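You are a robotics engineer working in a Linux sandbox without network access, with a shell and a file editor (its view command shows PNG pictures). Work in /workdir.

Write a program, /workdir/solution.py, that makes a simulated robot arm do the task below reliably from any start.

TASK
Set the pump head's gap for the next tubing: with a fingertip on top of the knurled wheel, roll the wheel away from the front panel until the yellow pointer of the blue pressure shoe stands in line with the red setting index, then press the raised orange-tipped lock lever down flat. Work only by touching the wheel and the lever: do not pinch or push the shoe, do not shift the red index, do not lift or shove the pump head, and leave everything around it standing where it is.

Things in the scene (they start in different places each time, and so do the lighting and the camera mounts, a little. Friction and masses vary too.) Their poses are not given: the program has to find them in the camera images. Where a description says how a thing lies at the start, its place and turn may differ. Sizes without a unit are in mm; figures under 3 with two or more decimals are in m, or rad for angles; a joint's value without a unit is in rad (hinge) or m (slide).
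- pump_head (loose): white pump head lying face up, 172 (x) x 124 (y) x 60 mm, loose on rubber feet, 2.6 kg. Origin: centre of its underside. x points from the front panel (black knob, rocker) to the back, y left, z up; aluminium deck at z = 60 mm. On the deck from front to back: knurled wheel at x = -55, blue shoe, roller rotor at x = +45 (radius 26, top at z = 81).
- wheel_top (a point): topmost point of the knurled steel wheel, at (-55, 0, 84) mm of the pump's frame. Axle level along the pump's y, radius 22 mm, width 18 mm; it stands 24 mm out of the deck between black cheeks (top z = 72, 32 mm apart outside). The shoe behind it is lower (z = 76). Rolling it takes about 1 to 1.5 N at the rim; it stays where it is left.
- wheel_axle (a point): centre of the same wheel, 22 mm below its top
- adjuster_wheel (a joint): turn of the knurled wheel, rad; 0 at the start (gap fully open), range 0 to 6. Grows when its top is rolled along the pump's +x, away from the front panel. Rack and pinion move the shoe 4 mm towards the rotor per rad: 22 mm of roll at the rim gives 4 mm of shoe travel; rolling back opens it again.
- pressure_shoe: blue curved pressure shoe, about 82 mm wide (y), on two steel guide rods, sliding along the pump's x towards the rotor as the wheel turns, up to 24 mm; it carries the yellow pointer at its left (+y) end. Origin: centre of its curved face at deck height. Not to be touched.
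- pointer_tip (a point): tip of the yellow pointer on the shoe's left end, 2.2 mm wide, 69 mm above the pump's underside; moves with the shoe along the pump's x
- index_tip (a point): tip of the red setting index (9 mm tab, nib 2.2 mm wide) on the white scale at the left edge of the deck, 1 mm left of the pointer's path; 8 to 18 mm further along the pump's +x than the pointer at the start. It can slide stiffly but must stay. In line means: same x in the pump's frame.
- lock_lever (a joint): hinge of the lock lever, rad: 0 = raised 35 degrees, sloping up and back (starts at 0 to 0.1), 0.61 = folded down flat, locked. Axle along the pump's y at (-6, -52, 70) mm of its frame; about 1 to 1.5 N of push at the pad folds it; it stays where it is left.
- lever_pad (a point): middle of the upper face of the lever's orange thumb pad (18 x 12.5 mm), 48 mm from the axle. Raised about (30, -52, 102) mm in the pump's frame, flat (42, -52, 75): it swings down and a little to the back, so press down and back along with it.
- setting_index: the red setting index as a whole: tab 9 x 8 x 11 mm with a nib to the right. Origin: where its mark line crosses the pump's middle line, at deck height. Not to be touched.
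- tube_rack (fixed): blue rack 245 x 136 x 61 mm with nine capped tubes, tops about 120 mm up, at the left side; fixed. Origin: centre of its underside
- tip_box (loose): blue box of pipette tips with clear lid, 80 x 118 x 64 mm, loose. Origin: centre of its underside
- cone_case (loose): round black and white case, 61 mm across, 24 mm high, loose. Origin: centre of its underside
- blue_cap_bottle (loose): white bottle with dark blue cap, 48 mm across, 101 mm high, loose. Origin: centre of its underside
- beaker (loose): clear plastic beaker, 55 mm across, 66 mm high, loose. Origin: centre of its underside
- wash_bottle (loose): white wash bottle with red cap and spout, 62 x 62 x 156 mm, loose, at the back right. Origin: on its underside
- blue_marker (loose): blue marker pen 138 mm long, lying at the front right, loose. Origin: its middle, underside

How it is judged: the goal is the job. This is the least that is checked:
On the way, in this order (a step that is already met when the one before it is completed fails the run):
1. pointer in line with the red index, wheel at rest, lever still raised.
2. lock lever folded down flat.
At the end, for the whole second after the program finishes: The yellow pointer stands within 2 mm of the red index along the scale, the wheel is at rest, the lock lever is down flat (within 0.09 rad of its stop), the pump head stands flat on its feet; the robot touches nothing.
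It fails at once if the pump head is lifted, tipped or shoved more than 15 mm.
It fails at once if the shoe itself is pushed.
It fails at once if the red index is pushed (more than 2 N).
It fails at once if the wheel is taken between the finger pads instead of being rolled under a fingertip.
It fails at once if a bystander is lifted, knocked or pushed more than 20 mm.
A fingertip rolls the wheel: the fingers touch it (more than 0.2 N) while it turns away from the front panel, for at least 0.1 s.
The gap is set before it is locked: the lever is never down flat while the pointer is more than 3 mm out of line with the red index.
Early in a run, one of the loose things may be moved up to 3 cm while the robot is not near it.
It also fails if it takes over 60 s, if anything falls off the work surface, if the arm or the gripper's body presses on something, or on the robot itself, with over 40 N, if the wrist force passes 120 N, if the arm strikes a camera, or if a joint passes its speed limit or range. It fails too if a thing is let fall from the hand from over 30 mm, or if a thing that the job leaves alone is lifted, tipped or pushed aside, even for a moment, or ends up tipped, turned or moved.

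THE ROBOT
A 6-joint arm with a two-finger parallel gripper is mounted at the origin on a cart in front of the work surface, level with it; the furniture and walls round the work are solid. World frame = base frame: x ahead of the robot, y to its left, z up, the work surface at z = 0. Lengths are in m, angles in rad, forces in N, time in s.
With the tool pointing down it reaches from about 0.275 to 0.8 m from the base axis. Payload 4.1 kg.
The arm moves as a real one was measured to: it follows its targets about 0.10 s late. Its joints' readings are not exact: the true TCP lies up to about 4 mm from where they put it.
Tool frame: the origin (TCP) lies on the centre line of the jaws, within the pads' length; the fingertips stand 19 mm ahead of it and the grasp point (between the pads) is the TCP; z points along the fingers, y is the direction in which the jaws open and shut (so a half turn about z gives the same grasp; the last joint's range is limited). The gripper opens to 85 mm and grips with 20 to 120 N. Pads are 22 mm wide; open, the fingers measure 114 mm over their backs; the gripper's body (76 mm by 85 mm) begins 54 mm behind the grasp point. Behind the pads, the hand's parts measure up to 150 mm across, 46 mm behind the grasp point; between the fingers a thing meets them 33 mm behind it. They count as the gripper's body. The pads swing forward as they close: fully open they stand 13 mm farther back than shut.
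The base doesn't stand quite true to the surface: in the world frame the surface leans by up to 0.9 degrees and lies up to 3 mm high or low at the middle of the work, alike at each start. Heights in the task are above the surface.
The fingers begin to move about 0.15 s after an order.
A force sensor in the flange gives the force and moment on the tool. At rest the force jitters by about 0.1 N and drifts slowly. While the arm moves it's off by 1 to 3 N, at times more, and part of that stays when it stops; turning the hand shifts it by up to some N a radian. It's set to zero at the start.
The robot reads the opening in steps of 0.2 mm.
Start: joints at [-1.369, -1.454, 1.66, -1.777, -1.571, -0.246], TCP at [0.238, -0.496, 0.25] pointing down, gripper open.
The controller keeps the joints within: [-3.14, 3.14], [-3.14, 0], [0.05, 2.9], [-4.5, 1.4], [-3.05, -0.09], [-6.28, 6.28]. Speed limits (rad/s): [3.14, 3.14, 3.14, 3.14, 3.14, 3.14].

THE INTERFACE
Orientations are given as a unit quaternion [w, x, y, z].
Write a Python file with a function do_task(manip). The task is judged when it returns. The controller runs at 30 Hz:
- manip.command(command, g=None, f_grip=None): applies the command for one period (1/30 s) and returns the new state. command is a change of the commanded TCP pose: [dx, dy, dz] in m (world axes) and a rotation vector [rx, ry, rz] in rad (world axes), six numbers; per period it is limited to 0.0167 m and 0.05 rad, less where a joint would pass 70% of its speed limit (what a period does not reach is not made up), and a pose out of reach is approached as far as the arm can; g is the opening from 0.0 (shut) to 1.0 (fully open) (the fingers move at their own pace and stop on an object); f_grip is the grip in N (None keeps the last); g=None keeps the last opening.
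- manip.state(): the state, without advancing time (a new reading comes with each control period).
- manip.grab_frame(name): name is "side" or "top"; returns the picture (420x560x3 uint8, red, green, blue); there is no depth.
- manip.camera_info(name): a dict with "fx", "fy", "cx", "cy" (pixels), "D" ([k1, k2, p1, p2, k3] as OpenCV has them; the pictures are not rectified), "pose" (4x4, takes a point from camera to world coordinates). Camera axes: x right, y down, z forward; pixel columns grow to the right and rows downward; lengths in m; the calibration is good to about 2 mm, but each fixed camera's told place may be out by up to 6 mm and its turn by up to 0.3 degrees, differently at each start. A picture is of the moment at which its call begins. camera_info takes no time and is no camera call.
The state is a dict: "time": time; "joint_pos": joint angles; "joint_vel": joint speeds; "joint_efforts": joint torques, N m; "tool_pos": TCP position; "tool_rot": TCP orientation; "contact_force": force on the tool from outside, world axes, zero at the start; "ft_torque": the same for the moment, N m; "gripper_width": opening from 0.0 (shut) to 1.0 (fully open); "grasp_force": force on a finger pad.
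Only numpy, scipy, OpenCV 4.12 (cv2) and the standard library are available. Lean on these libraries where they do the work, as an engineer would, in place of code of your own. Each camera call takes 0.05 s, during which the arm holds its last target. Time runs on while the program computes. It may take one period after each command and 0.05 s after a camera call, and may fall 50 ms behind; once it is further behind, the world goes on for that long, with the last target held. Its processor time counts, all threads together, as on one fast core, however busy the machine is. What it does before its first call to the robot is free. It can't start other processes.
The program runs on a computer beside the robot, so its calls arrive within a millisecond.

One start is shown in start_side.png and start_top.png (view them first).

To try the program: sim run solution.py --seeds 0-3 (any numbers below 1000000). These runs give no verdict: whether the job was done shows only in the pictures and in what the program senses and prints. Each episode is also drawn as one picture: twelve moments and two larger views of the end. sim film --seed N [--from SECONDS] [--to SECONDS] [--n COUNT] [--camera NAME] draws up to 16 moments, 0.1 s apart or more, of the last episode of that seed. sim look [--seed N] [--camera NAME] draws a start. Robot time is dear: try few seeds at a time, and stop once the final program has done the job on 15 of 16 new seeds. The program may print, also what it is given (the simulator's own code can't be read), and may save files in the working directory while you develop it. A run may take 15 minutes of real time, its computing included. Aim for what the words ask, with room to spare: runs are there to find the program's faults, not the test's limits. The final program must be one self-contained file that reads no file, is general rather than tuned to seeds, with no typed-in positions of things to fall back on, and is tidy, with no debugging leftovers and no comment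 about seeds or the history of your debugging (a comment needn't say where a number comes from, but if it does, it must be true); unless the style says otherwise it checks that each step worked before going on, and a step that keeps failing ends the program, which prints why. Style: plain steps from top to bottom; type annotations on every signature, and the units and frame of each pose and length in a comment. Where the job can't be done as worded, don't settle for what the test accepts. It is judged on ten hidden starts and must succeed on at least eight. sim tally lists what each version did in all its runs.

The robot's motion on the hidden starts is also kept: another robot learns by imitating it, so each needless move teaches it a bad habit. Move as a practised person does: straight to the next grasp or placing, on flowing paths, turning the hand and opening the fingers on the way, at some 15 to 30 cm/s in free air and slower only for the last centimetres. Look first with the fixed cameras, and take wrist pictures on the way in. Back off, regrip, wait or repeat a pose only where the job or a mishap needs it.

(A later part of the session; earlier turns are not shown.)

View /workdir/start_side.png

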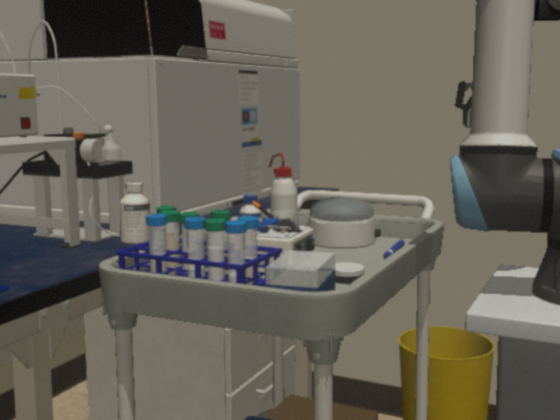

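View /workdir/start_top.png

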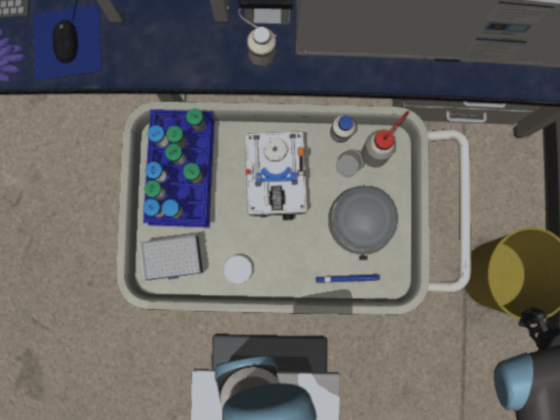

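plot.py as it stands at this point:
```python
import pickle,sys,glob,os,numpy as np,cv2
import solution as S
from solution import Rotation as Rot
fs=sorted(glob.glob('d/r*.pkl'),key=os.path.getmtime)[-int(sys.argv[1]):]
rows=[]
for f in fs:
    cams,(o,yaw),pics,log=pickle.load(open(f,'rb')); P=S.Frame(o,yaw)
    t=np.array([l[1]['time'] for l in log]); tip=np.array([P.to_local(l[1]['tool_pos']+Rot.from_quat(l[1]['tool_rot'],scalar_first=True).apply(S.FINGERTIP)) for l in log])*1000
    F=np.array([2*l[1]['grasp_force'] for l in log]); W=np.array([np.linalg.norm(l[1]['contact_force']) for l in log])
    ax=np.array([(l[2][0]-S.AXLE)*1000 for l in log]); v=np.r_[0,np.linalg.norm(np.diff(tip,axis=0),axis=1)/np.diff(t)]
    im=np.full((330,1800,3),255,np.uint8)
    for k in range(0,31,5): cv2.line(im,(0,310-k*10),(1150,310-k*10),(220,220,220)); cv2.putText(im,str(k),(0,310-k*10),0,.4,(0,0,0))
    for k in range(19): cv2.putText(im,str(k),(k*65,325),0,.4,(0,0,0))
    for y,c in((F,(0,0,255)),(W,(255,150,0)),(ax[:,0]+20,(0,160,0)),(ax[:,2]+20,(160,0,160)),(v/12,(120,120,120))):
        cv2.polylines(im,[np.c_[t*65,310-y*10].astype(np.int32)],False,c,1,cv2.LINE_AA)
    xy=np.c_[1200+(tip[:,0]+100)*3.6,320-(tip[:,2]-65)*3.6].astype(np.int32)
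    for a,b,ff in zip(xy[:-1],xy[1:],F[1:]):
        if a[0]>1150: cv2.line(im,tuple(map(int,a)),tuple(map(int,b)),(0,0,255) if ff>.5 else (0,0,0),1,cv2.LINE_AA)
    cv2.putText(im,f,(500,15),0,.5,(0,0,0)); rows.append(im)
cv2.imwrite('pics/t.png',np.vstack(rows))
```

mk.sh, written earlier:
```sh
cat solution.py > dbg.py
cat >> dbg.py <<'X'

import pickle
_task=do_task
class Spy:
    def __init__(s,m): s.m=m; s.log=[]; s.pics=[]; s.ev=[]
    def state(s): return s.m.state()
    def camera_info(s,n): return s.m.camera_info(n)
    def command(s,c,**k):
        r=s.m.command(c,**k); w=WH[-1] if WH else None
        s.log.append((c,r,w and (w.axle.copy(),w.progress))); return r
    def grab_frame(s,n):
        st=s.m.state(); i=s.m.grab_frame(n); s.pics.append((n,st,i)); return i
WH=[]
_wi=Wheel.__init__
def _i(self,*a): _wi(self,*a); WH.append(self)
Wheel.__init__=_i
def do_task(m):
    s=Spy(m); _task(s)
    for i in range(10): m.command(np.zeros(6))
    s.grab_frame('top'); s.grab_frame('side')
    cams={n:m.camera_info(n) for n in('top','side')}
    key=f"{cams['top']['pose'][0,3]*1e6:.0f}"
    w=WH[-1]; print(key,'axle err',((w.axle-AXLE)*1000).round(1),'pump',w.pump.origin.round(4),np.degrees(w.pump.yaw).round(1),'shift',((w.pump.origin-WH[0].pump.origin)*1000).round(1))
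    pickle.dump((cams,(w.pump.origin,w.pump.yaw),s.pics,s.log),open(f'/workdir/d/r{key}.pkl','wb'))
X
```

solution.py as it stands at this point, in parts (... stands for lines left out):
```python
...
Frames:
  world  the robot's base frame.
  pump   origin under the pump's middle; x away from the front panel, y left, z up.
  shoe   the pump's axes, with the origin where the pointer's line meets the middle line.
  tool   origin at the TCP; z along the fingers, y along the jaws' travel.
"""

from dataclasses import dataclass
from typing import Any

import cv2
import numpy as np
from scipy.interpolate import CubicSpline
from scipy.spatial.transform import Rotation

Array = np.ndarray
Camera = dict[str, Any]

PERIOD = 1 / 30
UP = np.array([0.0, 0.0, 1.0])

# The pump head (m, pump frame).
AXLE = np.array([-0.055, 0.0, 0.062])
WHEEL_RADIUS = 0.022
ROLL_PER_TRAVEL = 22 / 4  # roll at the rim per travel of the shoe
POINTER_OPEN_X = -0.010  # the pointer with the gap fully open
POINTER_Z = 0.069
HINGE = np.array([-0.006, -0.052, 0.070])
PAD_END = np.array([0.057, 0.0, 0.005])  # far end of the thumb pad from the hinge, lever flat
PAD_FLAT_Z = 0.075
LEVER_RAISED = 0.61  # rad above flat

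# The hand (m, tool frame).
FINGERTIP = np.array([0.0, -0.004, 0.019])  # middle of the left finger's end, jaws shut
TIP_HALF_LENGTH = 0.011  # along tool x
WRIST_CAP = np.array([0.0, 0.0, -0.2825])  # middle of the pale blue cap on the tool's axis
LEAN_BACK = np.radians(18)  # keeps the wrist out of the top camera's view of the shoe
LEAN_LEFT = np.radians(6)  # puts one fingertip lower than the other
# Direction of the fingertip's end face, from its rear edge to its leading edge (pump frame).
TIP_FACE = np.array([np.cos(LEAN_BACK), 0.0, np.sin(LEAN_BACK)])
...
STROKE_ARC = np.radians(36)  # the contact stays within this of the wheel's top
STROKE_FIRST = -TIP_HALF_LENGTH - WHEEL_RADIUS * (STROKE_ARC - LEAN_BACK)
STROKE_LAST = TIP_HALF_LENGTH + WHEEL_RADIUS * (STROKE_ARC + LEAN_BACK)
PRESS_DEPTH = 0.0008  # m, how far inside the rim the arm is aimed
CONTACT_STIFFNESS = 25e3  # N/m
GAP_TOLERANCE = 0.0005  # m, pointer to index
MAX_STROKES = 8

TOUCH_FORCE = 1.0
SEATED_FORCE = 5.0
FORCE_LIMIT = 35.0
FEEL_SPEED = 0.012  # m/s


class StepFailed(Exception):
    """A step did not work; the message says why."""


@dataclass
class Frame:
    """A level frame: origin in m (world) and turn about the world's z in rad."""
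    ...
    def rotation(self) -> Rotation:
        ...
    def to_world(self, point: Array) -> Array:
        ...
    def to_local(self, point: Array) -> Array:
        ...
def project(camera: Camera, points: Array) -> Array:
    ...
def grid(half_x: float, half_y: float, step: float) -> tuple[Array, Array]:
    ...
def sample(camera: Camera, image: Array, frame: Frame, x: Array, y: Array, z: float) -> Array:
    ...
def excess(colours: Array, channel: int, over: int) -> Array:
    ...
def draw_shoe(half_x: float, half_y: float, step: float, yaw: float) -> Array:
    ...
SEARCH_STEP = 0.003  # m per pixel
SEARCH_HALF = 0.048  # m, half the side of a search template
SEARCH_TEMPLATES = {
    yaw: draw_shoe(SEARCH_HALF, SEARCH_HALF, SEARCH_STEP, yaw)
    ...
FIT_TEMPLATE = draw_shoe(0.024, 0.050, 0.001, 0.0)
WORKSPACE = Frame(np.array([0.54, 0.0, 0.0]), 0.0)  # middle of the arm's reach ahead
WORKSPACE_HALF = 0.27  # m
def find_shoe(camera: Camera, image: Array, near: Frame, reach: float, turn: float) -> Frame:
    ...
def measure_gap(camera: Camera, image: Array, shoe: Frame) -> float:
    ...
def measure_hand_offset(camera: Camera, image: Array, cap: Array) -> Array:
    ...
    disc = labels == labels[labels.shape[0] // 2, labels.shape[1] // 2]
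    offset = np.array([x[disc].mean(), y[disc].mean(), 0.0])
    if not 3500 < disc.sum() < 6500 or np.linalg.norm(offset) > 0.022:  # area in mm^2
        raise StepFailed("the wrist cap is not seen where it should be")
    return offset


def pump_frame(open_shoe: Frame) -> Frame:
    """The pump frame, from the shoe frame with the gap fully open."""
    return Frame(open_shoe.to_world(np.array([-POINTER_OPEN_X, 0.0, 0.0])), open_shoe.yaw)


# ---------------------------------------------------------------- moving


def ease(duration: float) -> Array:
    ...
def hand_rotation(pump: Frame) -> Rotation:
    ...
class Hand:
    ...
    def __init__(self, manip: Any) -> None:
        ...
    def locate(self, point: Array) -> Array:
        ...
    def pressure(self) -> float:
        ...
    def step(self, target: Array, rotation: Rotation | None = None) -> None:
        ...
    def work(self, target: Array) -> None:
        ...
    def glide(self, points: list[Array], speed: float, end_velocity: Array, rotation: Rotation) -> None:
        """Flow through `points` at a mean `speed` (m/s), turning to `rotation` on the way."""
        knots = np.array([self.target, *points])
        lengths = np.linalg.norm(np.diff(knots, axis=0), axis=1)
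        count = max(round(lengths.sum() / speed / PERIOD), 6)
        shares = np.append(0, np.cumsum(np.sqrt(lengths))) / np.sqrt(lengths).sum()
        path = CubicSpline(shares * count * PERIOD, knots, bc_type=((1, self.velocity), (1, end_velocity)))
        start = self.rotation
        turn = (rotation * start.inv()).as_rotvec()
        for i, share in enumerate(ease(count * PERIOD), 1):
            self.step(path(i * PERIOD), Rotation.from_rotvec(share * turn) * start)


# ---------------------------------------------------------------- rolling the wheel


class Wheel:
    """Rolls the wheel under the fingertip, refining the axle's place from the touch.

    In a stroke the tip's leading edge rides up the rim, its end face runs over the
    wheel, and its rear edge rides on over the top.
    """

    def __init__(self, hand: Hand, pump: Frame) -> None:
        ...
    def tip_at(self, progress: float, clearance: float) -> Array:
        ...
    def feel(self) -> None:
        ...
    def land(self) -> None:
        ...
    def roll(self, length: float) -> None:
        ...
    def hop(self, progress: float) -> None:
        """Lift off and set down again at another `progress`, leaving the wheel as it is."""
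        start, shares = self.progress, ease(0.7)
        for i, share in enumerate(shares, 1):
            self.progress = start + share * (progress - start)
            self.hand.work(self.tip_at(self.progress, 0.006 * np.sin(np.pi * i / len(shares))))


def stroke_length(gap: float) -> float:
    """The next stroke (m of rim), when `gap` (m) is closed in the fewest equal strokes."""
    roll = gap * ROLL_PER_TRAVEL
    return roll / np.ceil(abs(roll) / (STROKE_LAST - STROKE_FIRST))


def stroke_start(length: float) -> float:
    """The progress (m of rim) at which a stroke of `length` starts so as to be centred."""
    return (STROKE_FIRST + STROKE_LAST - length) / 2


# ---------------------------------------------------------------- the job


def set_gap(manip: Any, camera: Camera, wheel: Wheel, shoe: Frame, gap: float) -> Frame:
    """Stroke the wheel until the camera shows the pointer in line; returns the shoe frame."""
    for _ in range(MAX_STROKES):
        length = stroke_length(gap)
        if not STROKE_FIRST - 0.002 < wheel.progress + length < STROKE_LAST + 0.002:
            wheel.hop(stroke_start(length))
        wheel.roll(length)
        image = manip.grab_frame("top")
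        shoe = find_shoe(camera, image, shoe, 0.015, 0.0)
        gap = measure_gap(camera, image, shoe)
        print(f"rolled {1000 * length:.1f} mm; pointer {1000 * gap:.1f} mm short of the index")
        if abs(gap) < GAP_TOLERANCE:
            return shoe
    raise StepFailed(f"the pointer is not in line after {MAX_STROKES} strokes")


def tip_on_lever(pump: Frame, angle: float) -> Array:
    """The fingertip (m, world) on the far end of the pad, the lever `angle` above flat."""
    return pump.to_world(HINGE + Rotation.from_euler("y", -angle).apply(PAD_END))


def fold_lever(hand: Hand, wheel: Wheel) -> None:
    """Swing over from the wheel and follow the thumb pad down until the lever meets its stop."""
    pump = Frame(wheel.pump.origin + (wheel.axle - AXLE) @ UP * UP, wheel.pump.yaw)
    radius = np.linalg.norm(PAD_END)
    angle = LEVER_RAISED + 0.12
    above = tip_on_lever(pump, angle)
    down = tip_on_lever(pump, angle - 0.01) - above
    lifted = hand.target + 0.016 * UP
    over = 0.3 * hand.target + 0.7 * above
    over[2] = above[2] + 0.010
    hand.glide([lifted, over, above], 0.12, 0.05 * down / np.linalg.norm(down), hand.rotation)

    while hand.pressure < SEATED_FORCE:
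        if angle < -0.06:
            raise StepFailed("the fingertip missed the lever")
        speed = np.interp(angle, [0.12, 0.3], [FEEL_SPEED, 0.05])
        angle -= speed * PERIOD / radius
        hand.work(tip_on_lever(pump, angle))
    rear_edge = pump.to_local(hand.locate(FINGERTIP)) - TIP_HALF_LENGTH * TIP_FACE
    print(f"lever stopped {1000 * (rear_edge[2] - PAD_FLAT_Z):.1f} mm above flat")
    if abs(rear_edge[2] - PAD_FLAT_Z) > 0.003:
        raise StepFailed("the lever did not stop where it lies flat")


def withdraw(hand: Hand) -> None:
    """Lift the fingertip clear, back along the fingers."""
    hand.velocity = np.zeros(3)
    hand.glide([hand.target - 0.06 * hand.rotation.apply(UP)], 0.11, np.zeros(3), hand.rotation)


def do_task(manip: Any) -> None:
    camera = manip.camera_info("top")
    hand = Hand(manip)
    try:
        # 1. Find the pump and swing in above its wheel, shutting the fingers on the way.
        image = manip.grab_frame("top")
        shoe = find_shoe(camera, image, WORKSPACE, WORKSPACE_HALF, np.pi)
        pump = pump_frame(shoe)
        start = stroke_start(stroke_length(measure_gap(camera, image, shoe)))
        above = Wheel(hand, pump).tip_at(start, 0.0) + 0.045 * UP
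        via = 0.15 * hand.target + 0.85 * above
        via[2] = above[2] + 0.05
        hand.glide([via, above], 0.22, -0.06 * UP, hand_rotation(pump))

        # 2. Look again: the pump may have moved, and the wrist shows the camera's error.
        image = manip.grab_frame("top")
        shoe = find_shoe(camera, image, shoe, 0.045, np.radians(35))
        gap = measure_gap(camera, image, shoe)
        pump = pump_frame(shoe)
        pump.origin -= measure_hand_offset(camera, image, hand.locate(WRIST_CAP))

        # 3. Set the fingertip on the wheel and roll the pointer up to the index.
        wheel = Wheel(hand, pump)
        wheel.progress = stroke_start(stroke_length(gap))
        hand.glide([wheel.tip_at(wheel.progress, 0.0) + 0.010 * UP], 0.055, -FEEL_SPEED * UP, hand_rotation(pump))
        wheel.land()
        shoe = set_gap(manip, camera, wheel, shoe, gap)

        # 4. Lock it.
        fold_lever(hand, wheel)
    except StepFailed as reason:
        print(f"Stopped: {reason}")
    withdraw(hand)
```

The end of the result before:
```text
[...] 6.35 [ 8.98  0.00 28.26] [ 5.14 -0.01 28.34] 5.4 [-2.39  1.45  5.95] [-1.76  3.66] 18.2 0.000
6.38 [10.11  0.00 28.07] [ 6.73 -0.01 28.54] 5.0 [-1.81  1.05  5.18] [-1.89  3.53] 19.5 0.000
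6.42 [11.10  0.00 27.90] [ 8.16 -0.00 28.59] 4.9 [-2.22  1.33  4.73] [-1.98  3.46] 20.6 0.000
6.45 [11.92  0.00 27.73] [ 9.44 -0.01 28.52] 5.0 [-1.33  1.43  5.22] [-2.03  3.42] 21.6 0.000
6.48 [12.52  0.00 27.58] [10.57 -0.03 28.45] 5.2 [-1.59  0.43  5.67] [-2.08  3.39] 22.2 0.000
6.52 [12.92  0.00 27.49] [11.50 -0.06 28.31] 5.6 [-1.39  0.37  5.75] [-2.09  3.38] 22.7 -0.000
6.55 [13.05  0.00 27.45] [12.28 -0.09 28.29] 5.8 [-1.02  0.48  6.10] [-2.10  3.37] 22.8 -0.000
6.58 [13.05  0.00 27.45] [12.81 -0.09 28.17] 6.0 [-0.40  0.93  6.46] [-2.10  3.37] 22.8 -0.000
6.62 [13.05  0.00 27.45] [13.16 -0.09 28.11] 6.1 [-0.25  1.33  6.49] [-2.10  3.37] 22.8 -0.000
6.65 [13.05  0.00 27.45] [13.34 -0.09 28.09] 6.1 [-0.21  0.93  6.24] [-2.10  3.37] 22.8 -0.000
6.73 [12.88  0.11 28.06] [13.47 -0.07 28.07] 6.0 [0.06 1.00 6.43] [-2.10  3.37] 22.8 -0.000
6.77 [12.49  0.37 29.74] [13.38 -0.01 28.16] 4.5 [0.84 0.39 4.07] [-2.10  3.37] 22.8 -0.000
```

```bash
cd /workdir; cp solution.py e2.py; cat >> e2.py <<'E'
import pickle
def set_gap(manip,camera,wheel,shoe,gap):
    h=wheel.hand; L=[]; n=0.; 
    for a,b in ((wheel.progress,STROKE_FIRST),(STROKE_FIRST,STROKE_LAST),(STROKE_LAST,STROKE_FIRST+.008)):
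        if a==wheel.progress and not L:
            a=b
        for p in np.r_[np.full(12,a),np.arange(a,b,np.sign(b-a+1e-9)*.0003)]:
            n+=np.clip((h.pressure-6)*.000012,-.0002,.0003); h.step(wheel.tip_at(p,n))
            L.append(np.r_[p,(wheel.pump.to_local(h.target)-AXLE),wheel.pump.to_local(h.locate(FINGERTIP))-AXLE,h.pressure,wheel.pump.rotation.inv().apply(h.state['contact_force']-F0[0])])
        im=manip.grab_frame('top'); shoe=find_shoe(camera,im,shoe,.015,0); print(gap,measure_gap(camera,im,shoe))
    np.save(f"/workdir/d/scan{camera['pose'][0,3]*1e6:.0f}.npy",L)
    raise StepFailed('done')
def stroke_start(l): return STROKE_FIRST
F0=[]
_l=Wheel.land
def land(self): F0.append(self.hand.state['contact_force']); _l(self)
Wheel.land=land
E
sim run e2.py --seeds 0-1; cat > fit.py <<'E'
import numpy as np,glob,solution as S
from scipy.optimize import least_squares
np.set_printoptions(suppress=True,linewidth=200,precision=2,floatmode='fixed')
for f in glob.glob('d/scan*.npy'):
    L=np.load(f); L[:,:7]*=1000; L=L[L[:,7]>2]
    def res(p):
        t=S.TIP_FACE[::2]; d=L[:,[4,6]]-p[:2]; v=d-np.clip(d@t,-p[2],p[2])[:,None]*t
        return np.linalg.norm(v,axis=1)-p[3]+L[:,7]/25
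    r=least_squares(res,[0,3,11,22]); print(f,r.x,r.fun.std())
    r2=least_squares(lambda p:res(np.r_[p,11,22]),[0,3]); print(r2.x,r2.fun.std())
    print(np.c_[L[:,[0,1,3,4,6,7,8,9,10]],r2.fun][::8])
E
python3 fit.py
```

```text
seed 0: ran (17.42 s)
  peaks (forces smoothed over 0.04 s; joint_speed as a share of its limit): {'wrist_N': 13.69, 'joint_speed': 0.25}
  printed:
    0.010898051628666241 0.010871277696574684
    0.010898051628666241 0.0012334098565854022
    0.010898051628666241 0.008923460269469309
    Stopped: done
seed 1: ran (17.68 s)
  peaks (forces smoothed over 0.04 s; joint_speed as a share of its limit): {'wrist_N': 14.02, 'joint_speed': 0.27}
  printed:
    0.01687430383510902 0.016861099937309363
    0.01687430383510902 0.006987561826029812
    0.01687430383510902 0.014864216587072461
    Stopped: done
seed 0 drawn, picture: /workdir/pics/film_21_0.png
seed 1 drawn, picture: /workdir/pics/film_21_1.png
2 run
d/scan375881.npy [ 2.80 -0.33  5.73 27.37] 0.07729559950438389
[-0.25  3.53] 0.7802836661394112
[[-17.91 -23.53  15.84 -23.22  15.71   5.63  -2.46   1.00   5.77  -1.79]
 [-17.91 -23.34  15.59 -23.24  15.89   3.23  -1.91   1.06   3.08  -1.73]
 [-17.91 -23.26  15.48 -23.12  15.79   5.63  -3.22   1.57   4.82  -1.80]
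 [-17.61 -23.02  15.64 -23.09  15.77   6.02  -3.49   1.64   4.87  -1.81]
 [-15.21 -21.14  17.08 -21.95  16.56  11.63  -9.96   0.64   6.90  -1.62]
 [-12.81 -19.22  18.62 -19.93  18.34  11.45  -8.93   1.07   7.61  -1.13]
 [-10.41 -17.14  20.06 -17.82  19.90  13.48  -9.26   1.30   9.59  -0.45]
 [ -8.01 -15.06  21.41 -15.59  21.42  11.20  -7.08   1.63   8.49   0.20]
 [ -5.61 -12.90  22.53 -13.41  22.61   8.90  -5.19   1.30   6.81   0.57]
 [ -3.21 -10.68  23.47 -11.20  23.60   7.35  -4.13   1.25   5.86   0.77]
 [ -0.81  -8.42  24.29  -9.01  24.37   6.43  -3.46   1.23   4.97   0.79]
 [  1.59  -6.15  25.05  -6.75  25.13   6.13  -3.89   1.41   4.76   0.80]
 [  3.99  -3.87  25.80  -4.48  25.85   6.06  -3.34   0.72   4.56   0.78]
 [  6.39  -1.59  26.55  -2.19  26.63   6.05  -3.22   0.99   4.47   0.81]
 [  8.79   0.70  27.29   0.07  27.33   5.68  -2.88   1.86   4.39   0.76]
 [ 11.19   3.02  27.97   2.37  28.03   4.59  -2.46   0.86   3.44   0.67]
 [ 13.59   5.61  28.44   4.87  28.55   3.67  -2.50   0.73   3.29   0.42]
 [ 15.99   8.23  28.58   7.52  28.84   3.35  -1.82   0.36   2.92   0.21]
 [ 18.39  10.81  28.40  10.14  28.77   3.10  -1.89   0.18   2.94  -0.04]
 [ 20.79  13.34  27.94  12.70  28.42   3.45  -1.45   0.28   3.36  -0.23]
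 [ 23.19  15.78  27.24  15.26  27.90   3.63  -0.78   0.24   2.83  -0.29]
 [ 25.59  18.10  26.31  17.68  27.07   3.79  -0.42  -0.02   3.28  -0.37]
 [ 27.99  20.30  25.15  19.95  26.04   4.16  -0.16   0.59   3.65  -0.39]
 [ 30.39  22.37  23.81  22.13  24.84   4.69   0.78   0.14   4.12  -0.30]
 [ 31.73  23.44  22.95  23.91  23.63   5.11   1.61   0.69   4.59  -0.20]
 [ 31.73  23.40  22.89  23.98  23.61   5.39   1.81   1.08   4.87  -0.15]
 [ 29.63  21.59  24.00  22.88  24.27   5.17   2.71   0.60   2.93  -0.32]
 [ 27.23  19.41  25.06  20.77  25.43   5.66   3.40   0.84   3.22  -0.48]
 [ 24.83  17.16  25.93  18.64  26.51   6.45   3.47   0.58   4.41  -0.43]
 [ 22.43  14.84  26.61  16.35  27.28   6.94   3.72   0.91   5.01  -0.47]
 [ 20.03  12.45  27.09  13.98  27.82   7.40   2.98   1.09   6.08  -0.47]
 [ 17.63  10.02  27.34  11.56  28.21   7.77   2.48   1.21   6.99  -0.37]
 [ 15.23   7.55  27.35   9.12  28.32   8.32   1.91   0.95   7.70  -0.25]
 [ 12.83   5.06  27.19   6.62  28.26   9.44   1.15   0.72   9.09   0.01]
 [ 10.43   2.57  26.85   4.10  27.95  10.22  -0.28   0.48   9.16   0.30]
 [  8.03   0.17  26.48   1.60  27.54   9.58  -1.81   1.29   9.01   0.65]
 [  5.63  -2.20  26.00  -0.91  26.93   7.90  -1.57   0.39   7.22   0.78]
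 [  3.23  -4.52  25.37  -3.32  26.23   6.46  -1.24   0.80   6.56   0.80]
 [  0.83  -6.81  24.65  -5.65  25.48   6.07  -1.08   0.38   5.69   0.78]
 [ -1.57  -9.09  23.91  -7.96  24.69   5.98  -0.87  -0.44   5.17   0.75]
 [ -3.97 -11.37  23.16 -10.21  23.98   5.90  -0.89  -0.23   5.25   0.76]
 [ -6.37 -13.65  22.40 -12.52  23.17   5.37  -1.45   0.08   5.01   0.69]
 [ -8.77 -15.90  21.55 -14.85  22.26   4.01  -0.74  -0.50   3.32   0.49]]
d/scan375621.npy [ 3.07 -0.39  5.72 27.39] 0.07220994627703839
[0.05 3.49] 0.7948243775404981
[[-17.91 -23.49  15.51 -23.28  15.27   5.85  -2.85   0.27   7.03  -1.87]
 [-17.91 -23.27  15.20 -23.26  15.43   4.09  -2.88  -0.12   4.16  -1.83]
 [-17.91 -23.23  15.14 -23.15  15.36   5.89  -4.14   0.28   5.70  -1.88]
 [-17.01 -22.51  15.65 -23.03  15.43   6.87  -5.60   0.22   5.77  -1.86]
 [-14.61 -20.67  17.19 -21.51  16.65  12.67 -10.37   0.62   8.84  -1.56]
 [-12.21 -18.71  18.73 -19.49  18.39  12.43  -9.77   0.13   9.00  -1.07]
 [ -9.81 -16.63  20.20 -17.25  20.08  13.51  -9.27   0.87  10.79  -0.33]
 [ -7.41 -14.54  21.51 -15.08  21.56  10.79  -7.41   0.73   9.08   0.29]
 [ -5.01 -12.37  22.60 -12.89  22.71   8.52  -4.72   0.63   7.89   0.62]
 [ -2.61 -10.14  23.52 -10.69  23.62   7.19  -4.11   0.72   6.53   0.75]
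 [ -0.21  -7.88  24.33  -8.46  24.42   6.36  -3.95   0.03   5.74   0.79]
 [  2.19  -5.61  25.09  -6.23  25.15   6.12  -3.60   0.02   6.04   0.79]
 [  4.59  -3.33  25.84  -3.93  25.91   6.06  -3.29   0.12   6.29   0.80]
 [  6.99  -1.04  26.59  -1.66  26.67   6.04  -3.18  -0.40   6.30   0.82]
 [  9.39   1.24  27.32   0.60  27.37   5.59  -3.36   0.16   5.50   0.77]
 [ 11.79   3.63  28.00   2.91  28.04   4.47  -3.10  -0.07   4.82   0.65]
 [ 14.19   6.26  28.41   5.50  28.56   3.78  -2.19   0.12   3.88   0.39]
 [ 16.59   8.90  28.49   8.14  28.74   3.50  -1.50  -0.20   3.72   0.12]
 [ 18.99  11.50  28.25  10.79  28.64   3.31  -1.60   0.05   3.82  -0.12]
 [ 21.39  14.03  27.75  13.44  28.32   3.68  -1.13   0.07   4.73  -0.22]
 [ 23.79  16.48  27.00  15.96  27.69   3.81  -0.99  -0.27   5.00  -0.34]
 [ 26.19  18.81  26.01  18.38  26.83   3.96  -0.03  -0.50   4.70  -0.40]
 [ 28.59  21.02  24.79  20.67  25.73   4.35   0.83  -0.44   5.16  -0.42]
 [ 30.99  23.08  23.40  22.87  24.49   4.76   1.33  -0.08   5.32  -0.30]
 [ 31.73  23.66  22.88  24.19  23.56   5.19   2.10  -0.12   5.56  -0.22]
 [ 31.43  23.37  23.00  24.19  23.56   5.47   2.33  -0.32   5.74  -0.21]
 [ 29.03  21.25  24.25  22.56  24.55   5.20   3.98  -0.56   4.39  -0.41]
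 [ 26.63  19.01  25.27  20.41  25.72   5.79   3.93  -0.32   4.88  -0.49]
 [ 24.23  16.71  26.11  18.19  26.69   6.53   4.15  -0.78   6.00  -0.50]
 [ 21.83  14.34  26.74  15.87  27.46   6.96   3.32   0.07   7.24  -0.47]
 [ 19.43  11.90  27.15  13.43  27.93   7.38   2.68   0.01   8.15  -0.47]
 [ 17.03   9.43  27.34  10.96  28.19   7.70   1.77   0.03   8.23  -0.39]
 [ 14.63   6.92  27.29   8.50  28.29   8.56   1.50   0.04   9.25  -0.16]
 [ 12.23   4.39  27.06   5.97  28.16   9.49   0.99   0.28  10.68   0.13]
 [  9.83   1.92  26.68   3.40  27.76  10.01  -0.48  -0.09  10.52   0.45]
 [  7.43  -0.47  26.27   0.90  27.24   8.97  -0.99   0.54   9.17   0.68]
 [  5.03  -2.82  25.73  -1.59  26.59   7.25  -0.58  -0.04   8.35   0.77]
 [  2.63  -5.12  25.05  -3.94  25.89   6.27  -0.86  -0.04   6.40   0.79]
 [  0.23  -7.41  24.33  -6.24  25.14   6.03  -0.11   0.03   6.63   0.78]
 [ -2.17  -9.69  23.58  -8.52  24.41   5.97  -0.82  -0.15   6.75   0.78]
 [ -4.57 -11.97  22.83 -10.86  23.61   5.78  -0.92  -0.30   6.38   0.74]
 [ -6.97 -14.24  22.05 -13.14  22.82   4.92  -0.26  -0.76   5.28   0.65]
 [ -9.37 -16.47  21.15 -15.50  21.81   3.37  -0.45  -0.12   3.55   0.36]]
```

```bash
cd /workdir; python3 - <<'E'
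s=open('solution.py').read()
def rep(a,b):
    global s
    assert s.count(a)==1,a
    s=s.replace(a,b)
rep("from dataclasses import dataclass\n","from collections.abc import Callable\nfrom dataclasses import dataclass\n")
a=s.index("# The hand (m, tool frame)."); b=s.index("class StepFailed")
s=s[:a]+'''# The hand (m, tool frame). Seen from the side, a finger's end is a short flat between two
# rounded corners. The "fingertip" is the point midway between the corners' centres.
TIP_RADIUS = 0.0054
TIP_HALF_FLAT = 0.0057  # along tool x
FINGERTIP = np.array([0.0, -0.004, 0.019 - TIP_RADIUS])  # in the left finger, jaws shut
WRIST_CAP = np.array([0.0, 0.0, -0.2825])  # middle of the pale blue cap on the tool's axis
LEAN_BACK = np.radians(18)  # keeps the wrist out of the top camera's view of the shoe
LEAN_LEFT = np.radians(6)  # puts the left finger lower, so that it alone touches
TIP_FLAT = np.array([np.cos(LEAN_BACK), 0.0, np.sin(LEAN_BACK)])  # tool x in the pump frame

# Rolling. A stroke's progress is the fingertip's path (m), 0 with the flat's middle on the rim.
ORBIT = WHEEL_RADIUS + TIP_RADIUS  # m, axle to the centre of a corner that is on the rim
STROKE_ARC = np.radians(40)  # the contact stays within this of the wheel's top
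STROKE_FIRST = -TIP_HALF_FLAT - ORBIT * (STROKE_ARC - LEAN_BACK)
STROKE_LAST = TIP_HALF_FLAT + ORBIT * (STROKE_ARC + LEAN_BACK)
# How far inside the rim the arm is aimed (m), by the contact's angle past the top (rad).
# The arm gives more on the far side; these depths press with some 6 N throughout.
PRESS_ANGLES = np.radians([-40, -18, 0, 40])
PRESS_DEPTHS = np.array([0.00035, 0.00055, 0.0008, 0.0014])
CONTACT_STIFFNESS = 25e3  # N/m
GAP_TOLERANCE = 0.0005  # m, pointer to index
MAX_STROKES = 6

TOUCH_FORCE = 1.0
SEATED_FORCE = 5.0  # on the lever: well above what it takes to fold it
FORCE_LIMIT = 35.0
FEEL_SPEED = 0.012  # m/s


'''+s[b:]
rep('''def pump_frame(open_shoe: Frame) -> Frame:
    """The pump frame, from the shoe frame with the gap fully open."""
    return Frame(open_shoe.to_world(np.array([-POINTER_OPEN_X, 0.0, 0.0])), open_shoe.yaw)
''','''def pump_frame(shoe: Frame, travel: float) -> Frame:
    """The pump frame, from the shoe frame and the shoe's `travel` (m) from fully open."""
    return Frame(shoe.to_world(np.array([-POINTER_OPEN_X - travel, 0.0, 0.0])), shoe.yaw)
''')
rep('''            self.step(path(i * PERIOD), Rotation.from_rotvec(share * turn) * start)
''','''            self.step(path(i * PERIOD), Rotation.from_rotvec(share * turn) * start)

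    def withdraw(self) -> None:
        """Lift the fingertip clear, back along the fingers."""
        self.velocity = np.zeros(3)
        self.glide([self.target - 0.06 * self.rotation.apply(UP)], 0.11, np.zeros(3), self.rotation)
''')
a=s.index("class Wheel:")
s=s[:a]+'''def stroke_length(gap: float) -> float:
    """The next stroke (m of rim), when `gap` (m) is closed in the fewest equal strokes."""
    roll = gap * ROLL_PER_TRAVEL
    return roll / max(np.ceil(abs(roll) / (STROKE_LAST - STROKE_FIRST)), 1)


def stroke_start(length: float) -> float:
    """The progress (m) at which a stroke of `length` starts so as to be centred on the top."""
    return (STROKE_FIRST + STROKE_LAST - length) / 2


class Wheel:
    """Rolls the wheel under the fingertip, refining the axle's place from the touch.

    In a stroke the tip's leading corner rides up the rim, its flat runs over the wheel,
    and its rear corner rides on over the top.
    """

    def __init__(self, hand: Hand, pump: Frame, gap: float) -> None:
        self.hand, self.pump = hand, pump
        self.axle = AXLE.copy()  # m, pump frame
        self.covariance = np.diag([0.0015, 0.0, 0.005]) ** 2  # of the axle, m^2
        self.progress = stroke_start(stroke_length(gap))
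        self.firmness = 1.0  # multiplies the press depth

    def tip(self, lift: float = 0.0) -> Array:
        """The fingertip's aim (m, world) at the present progress: pressing, or `lift` (m) higher."""
        along = np.clip(self.progress, -TIP_HALF_FLAT, TIP_HALF_FLAT)
        angle = (self.progress - along) / ORBIT - LEAN_BACK
        normal = np.array([np.sin(angle), 0.0, np.cos(angle)])
        depth = self.firmness * np.interp(angle, PRESS_ANGLES, PRESS_DEPTHS)
        return self.pump.to_world(self.axle + (ORBIT - depth + lift) * normal + along * TIP_FLAT)

    def feel(self) -> None:
        """Kalman update of the axle: while it is pressed, the finger lies on the rim."""
        tip = (self.pump.to_local(self.hand.locate(FINGERTIP)) - self.axle) * [1, 0, 1]
        spoke = tip - np.clip(tip @ TIP_FLAT, -TIP_HALF_FLAT, TIP_HALF_FLAT) * TIP_FLAT
        normal = spoke / np.linalg.norm(spoke)
        error = spoke @ normal - ORBIT + self.hand.pressure / CONTACT_STIFFNESS
        if self.hand.pressure > TOUCH_FORCE or error < 0:
            self.covariance += np.diag([0.00005, 0.0, 0.00005]) ** 2
            gain = self.covariance @ normal / (normal @ self.covariance @ normal + 0.0001**2)
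            self.axle += gain * error
            self.covariance -= np.outer(gain, normal @ self.covariance)

    def land(self) -> None:
        """Come down on the wheel, feeling for it over the last few millimetres."""
        hand, expected = self.hand, self.tip()
        hand.glide([expected + 0.010 * UP], 0.055, -FEEL_SPEED * UP, hand_rotation(self.pump))
        while hand.pressure < TOUCH_FORCE:
            if hand.target[2] < expected[2] - 0.009:
                raise StepFailed("the fingertip did not meet the wheel")
            hand.work(hand.target - FEEL_SPEED * PERIOD * UP)
        self.feel()

    def roll(self, length: float) -> None:
        """Press on the wheel and roll `length` (m of rim; positive closes the gap)."""
        deadline = self.hand.state["time"] + 1.0
        while self.hand.pressure < TOUCH_FORCE:
            if self.hand.state["time"] > deadline:
                raise StepFailed("the fingertip finds no hold on the wheel")
            self.feel()
            self.hand.work(self.tip())
        start = self.progress
        for share in ease(0.3 + abs(length) / 0.06):
            self.feel()
            self.progress = start + share * length
            self.hand.work(self.tip())
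        for _ in range(3):  # the arm trails its target
            self.hand.work(self.hand.target)

    def hop(self, progress: float) -> None:
        """Lift off and set down again at another `progress`, leaving the wheel as it is."""
        start, shares = self.progress, ease(0.7)
        for i, share in enumerate(shares, 1):
            self.progress = start + share * (progress - start)
            self.hand.work(self.tip(lift=0.007 * np.sin(np.pi * i / len(shares))))


# ---------------------------------------------------------------- the job


def swing_in(hand: Hand, pump: Frame, gap: float) -> None:
    """Arc over the tray to above the first stroke's start, turning and shutting the hand."""
    above = Wheel(hand, pump, gap).tip() + 0.045 * UP
    via = 0.15 * hand.target + 0.85 * above
    via[2] = above[2] + 0.05
    hand.glide([via, above], 0.19, -0.06 * UP, hand_rotation(pump))


def set_gap(hand: Hand, camera: Camera, shoe: Frame, open_gap: float) -> Frame:
    """Roll the wheel until the camera shows the pointer in line with the index.

    `shoe` and `open_gap` (m) are as first seen. Returns the pump frame as the hand found it.
    """
    # Look again from close by: the pump may have moved, and the wrist shows the camera's error.
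    image = hand.manip.grab_frame("top")
    shoe = find_shoe(camera, image, shoe, 0.05, np.radians(35))
    gap = measure_gap(camera, image, shoe)
    pump = pump_frame(shoe, open_gap - gap)
    pump.origin -= measure_hand_offset(camera, image, hand.locate(WRIST_CAP))

    wheel = Wheel(hand, pump, gap)
    wheel.land()
    for _ in range(MAX_STROKES):
        length = stroke_length(gap)
        if not STROKE_FIRST - 0.002 < wheel.progress + length < STROKE_LAST + 0.002:
            wheel.hop(stroke_start(length))
        wheel.roll(length)

        image = hand.manip.grab_frame("top")
        shoe = find_shoe(camera, image, shoe, 0.015, 0.0)
        gap_before, gap = gap, measure_gap(camera, image, shoe)
        print(f"Rolled {1000 * length:.1f} mm: pointer to index {1000 * gap_before:.1f} -> {1000 * gap:.1f} mm")
        if abs(gap) < GAP_TOLERANCE:
            return Frame(pump.to_world(wheel.axle - AXLE), pump.yaw)
        if (gap_before - gap) * ROLL_PER_TRAVEL / length < 0.6:  # the finger slipped
            wheel.firmness = min(wheel.firmness + 0.4, 2.0)
    raise StepFailed(f"the pointer is not in line after {MAX_STROKES} strokes")


def tip_on_lever(pump: Frame, angle: float) -> Array:
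    """The fingertip (m, world) on the far end of the pad, the lever `angle` (rad) above flat."""
    pad_end = HINGE + Rotation.from_euler("y", -angle).apply(PAD_END)
    return pump.to_world(pad_end) - TIP_RADIUS * hand_rotation(pump).apply(UP)


def fold_lever(hand: Hand, pump: Frame) -> None:
    """Arc over to the thumb pad and follow it down until the lever meets its stop."""
    angle = LEVER_RAISED + 0.12
    above = tip_on_lever(pump, angle)
    down = tip_on_lever(pump, angle - 0.01) - above
    over = 0.3 * hand.target + 0.7 * above
    over[2] = above[2] + 0.010
    hand.glide([hand.target + 0.016 * UP, over, above], 0.12, 0.05 * down / np.linalg.norm(down), hand.rotation)

    while hand.pressure < SEATED_FORCE:
        if angle < -0.07:
            raise StepFailed("the fingertip missed the lever")
        speed = np.interp(angle, [0.06, 0.25], [FEEL_SPEED, 0.05])
        angle -= speed * PERIOD / np.linalg.norm(PAD_END)
        hand.work(tip_on_lever(pump, angle))
    rear_corner = pump.to_local(hand.locate(FINGERTIP)) - TIP_HALF_FLAT * TIP_FLAT
    height = rear_corner[2] - TIP_RADIUS - PAD_FLAT_Z
    print(f"Lever at its stop, {1000 * height:+.1f} mm from the height of flat")
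    if abs(height) > 0.0025:
        raise StepFailed("the lever did not stop where it lies flat")


def twice[T](hand: Hand, step: Callable[[], T]) -> T:
    """Do a step; if it fails, lift the hand clear and try it once more."""
    try:
        return step()
    except StepFailed as reason:
        print(f"Trying again: {reason}")
        hand.withdraw()
        return step()


def do_task(manip: Any) -> None:
    camera = manip.camera_info("top")
    hand = Hand(manip)
    try:
        # 1. Find the pump by its shoe, and see how far the index is.
        image = manip.grab_frame("top")
        shoe = find_shoe(camera, image, WORKSPACE, WORKSPACE_HALF, np.pi)
        open_gap = measure_gap(camera, image, shoe)

        # 2. Bring the fingertip to the wheel and roll the pointer up to the index.
        swing_in(hand, pump_frame(shoe, 0.0), open_gap)
        pump = twice(hand, lambda: set_gap(hand, camera, shoe, open_gap))

        # 3. Lock the gap.
        twice(hand, lambda: fold_lever(hand, pump))
        print("Done: gap set and locked")
    except StepFailed as reason:
        print(f"Stopped: {reason}")

    # 4. Let go.
    hand.withdraw()
'''
rep("def twice[T](","def twice(")
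rep("from typing import Any\n","from typing import Any, TypeVar\n")
rep("Camera = dict[str, Any]\n",'Camera = dict[str, Any]\nT = TypeVar("T")\n')
open('solution.py','w').write(s)
m=open('mk.sh').read()
m=m.replace("""    for i in range(10): m.command(np.zeros(6))
    s.grab_frame('top'); s.grab_frame('side')
""","""    for i in range(25): m.command([-.003,-.005,.001,0,0,0])
    for i in range(6): m.command(np.zeros(6))
    im=s.grab_frame('top'); s.grab_frame('side'); c=m.camera_info('top')
    def ix(im):
        sh=find_shoe(c,im,WORKSPACE,WORKSPACE_HALF,np.pi); g=measure_gap(c,im,sh); return g,sh.to_world(np.array([g,.055,0]))
    g,p=ix(im); print('final gap',round(g*1e3,2),'index moved',((p-ix(s.pics[1][2])[1])*1e3).round(1))
""")
open('mk.sh','w').write(m)
E
sh mk.sh; sim run dbg.py --seeds 1-4; python3 plot.py 4
```

View /workdir/pics/t.png

```text
seed 1: ran (12.78 s, 0.05 s of it while the program computed)
  peaks (forces smoothed over 0.04 s; joint_speed as a share of its limit): {'wrist_N': 12.18, 'joint_speed': 0.23}
  printed:
    Rolled 46.4 mm: pointer to index 16.9 -> 7.6 mm
    Rolled 42.0 mm: pointer to index 7.6 -> -0.2 mm
    Lever at its stop, -0.6 mm from the height of flat
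    Done: gap set and locked
    final gap -0.05 index moved [-0.   0.1  0. ]
    375621 axle err [1.4 0.  4.6] pump [0.5613 0.0304 0.    ] -0.1 shift [ 4.7 -6.1  0. ]
seed 2: ran (11.95 s, 0.05 s of it while the program computed)
  peaks (forces smoothed over 0.04 s; joint_speed as a share of its limit): {'wrist_N': 10.44, 'joint_speed': 0.22}
  printed:
    Rolled 26.0 mm: pointer to index 9.5 -> 4.5 mm
    Rolled 25.0 mm: pointer to index 4.5 -> 0.0 mm
    Lever at its stop, -0.9 mm from the height of flat
    Done: gap set and locked
    final gap 0.05 index moved [-0.   0.1  0. ]
    362126 axle err [-0.4  0.   4.9] pump [0.5272 0.0202 0.    ] 8.9 shift [-3.4 -2.5  0. ]
seed 3: ran (12.26 s, 0.06 s of it while the program computed)
  peaks (forces smoothed over 0.04 s; joint_speed as a share of its limit): {'wrist_N': 10.64, 'joint_speed': 0.2}
  printed:
    Rolled 39.6 mm: pointer to index 14.4 -> 6.6 mm
    Rolled 36.4 mm: pointer to index 6.6 -> -0.1 mm
    Lever at its stop, -0.9 mm from the height of flat
    Done: gap set and locked
    final gap -0.06 index moved [-0.1  0.1  0. ]
    377335 axle err [1.7 0.  4.9] pump [0.5309 0.0096 0.    ] 19.4 shift [0.1 2.1 0. ]
seed 4: ran (12.18 s, 0.05 s of it while the program computed)
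  peaks (forces smoothed over 0.04 s; joint_speed as a share of its limit): {'wrist_N': 10.61, 'joint_speed': 0.23}
  printed:
    Rolled 36.4 mm: pointer to index 13.3 -> 6.0 mm
    Rolled 32.8 mm: pointer to index 6.0 -> -0.0 mm
    Lever at its stop, -0.6 mm from the height of flat
    Done: gap set and locked
    final gap -0.01 index moved [0. 0. 0.]
    377783 axle err [2.2 0.  4.8] pump [ 0.5499 -0.0168  0.    ] -7.8 shift [ 5.4 -2.2  0. ]
seed 1 drawn, picture: /workdir/pics/film_25_1.png
seed 2 drawn, picture: /workdir/pics/film_25_2.png
seed 3 drawn, picture: /workdir/pics/film_25_3.png
seed 4 drawn, picture: /workdir/pics/film_25_4.png
4 run
```

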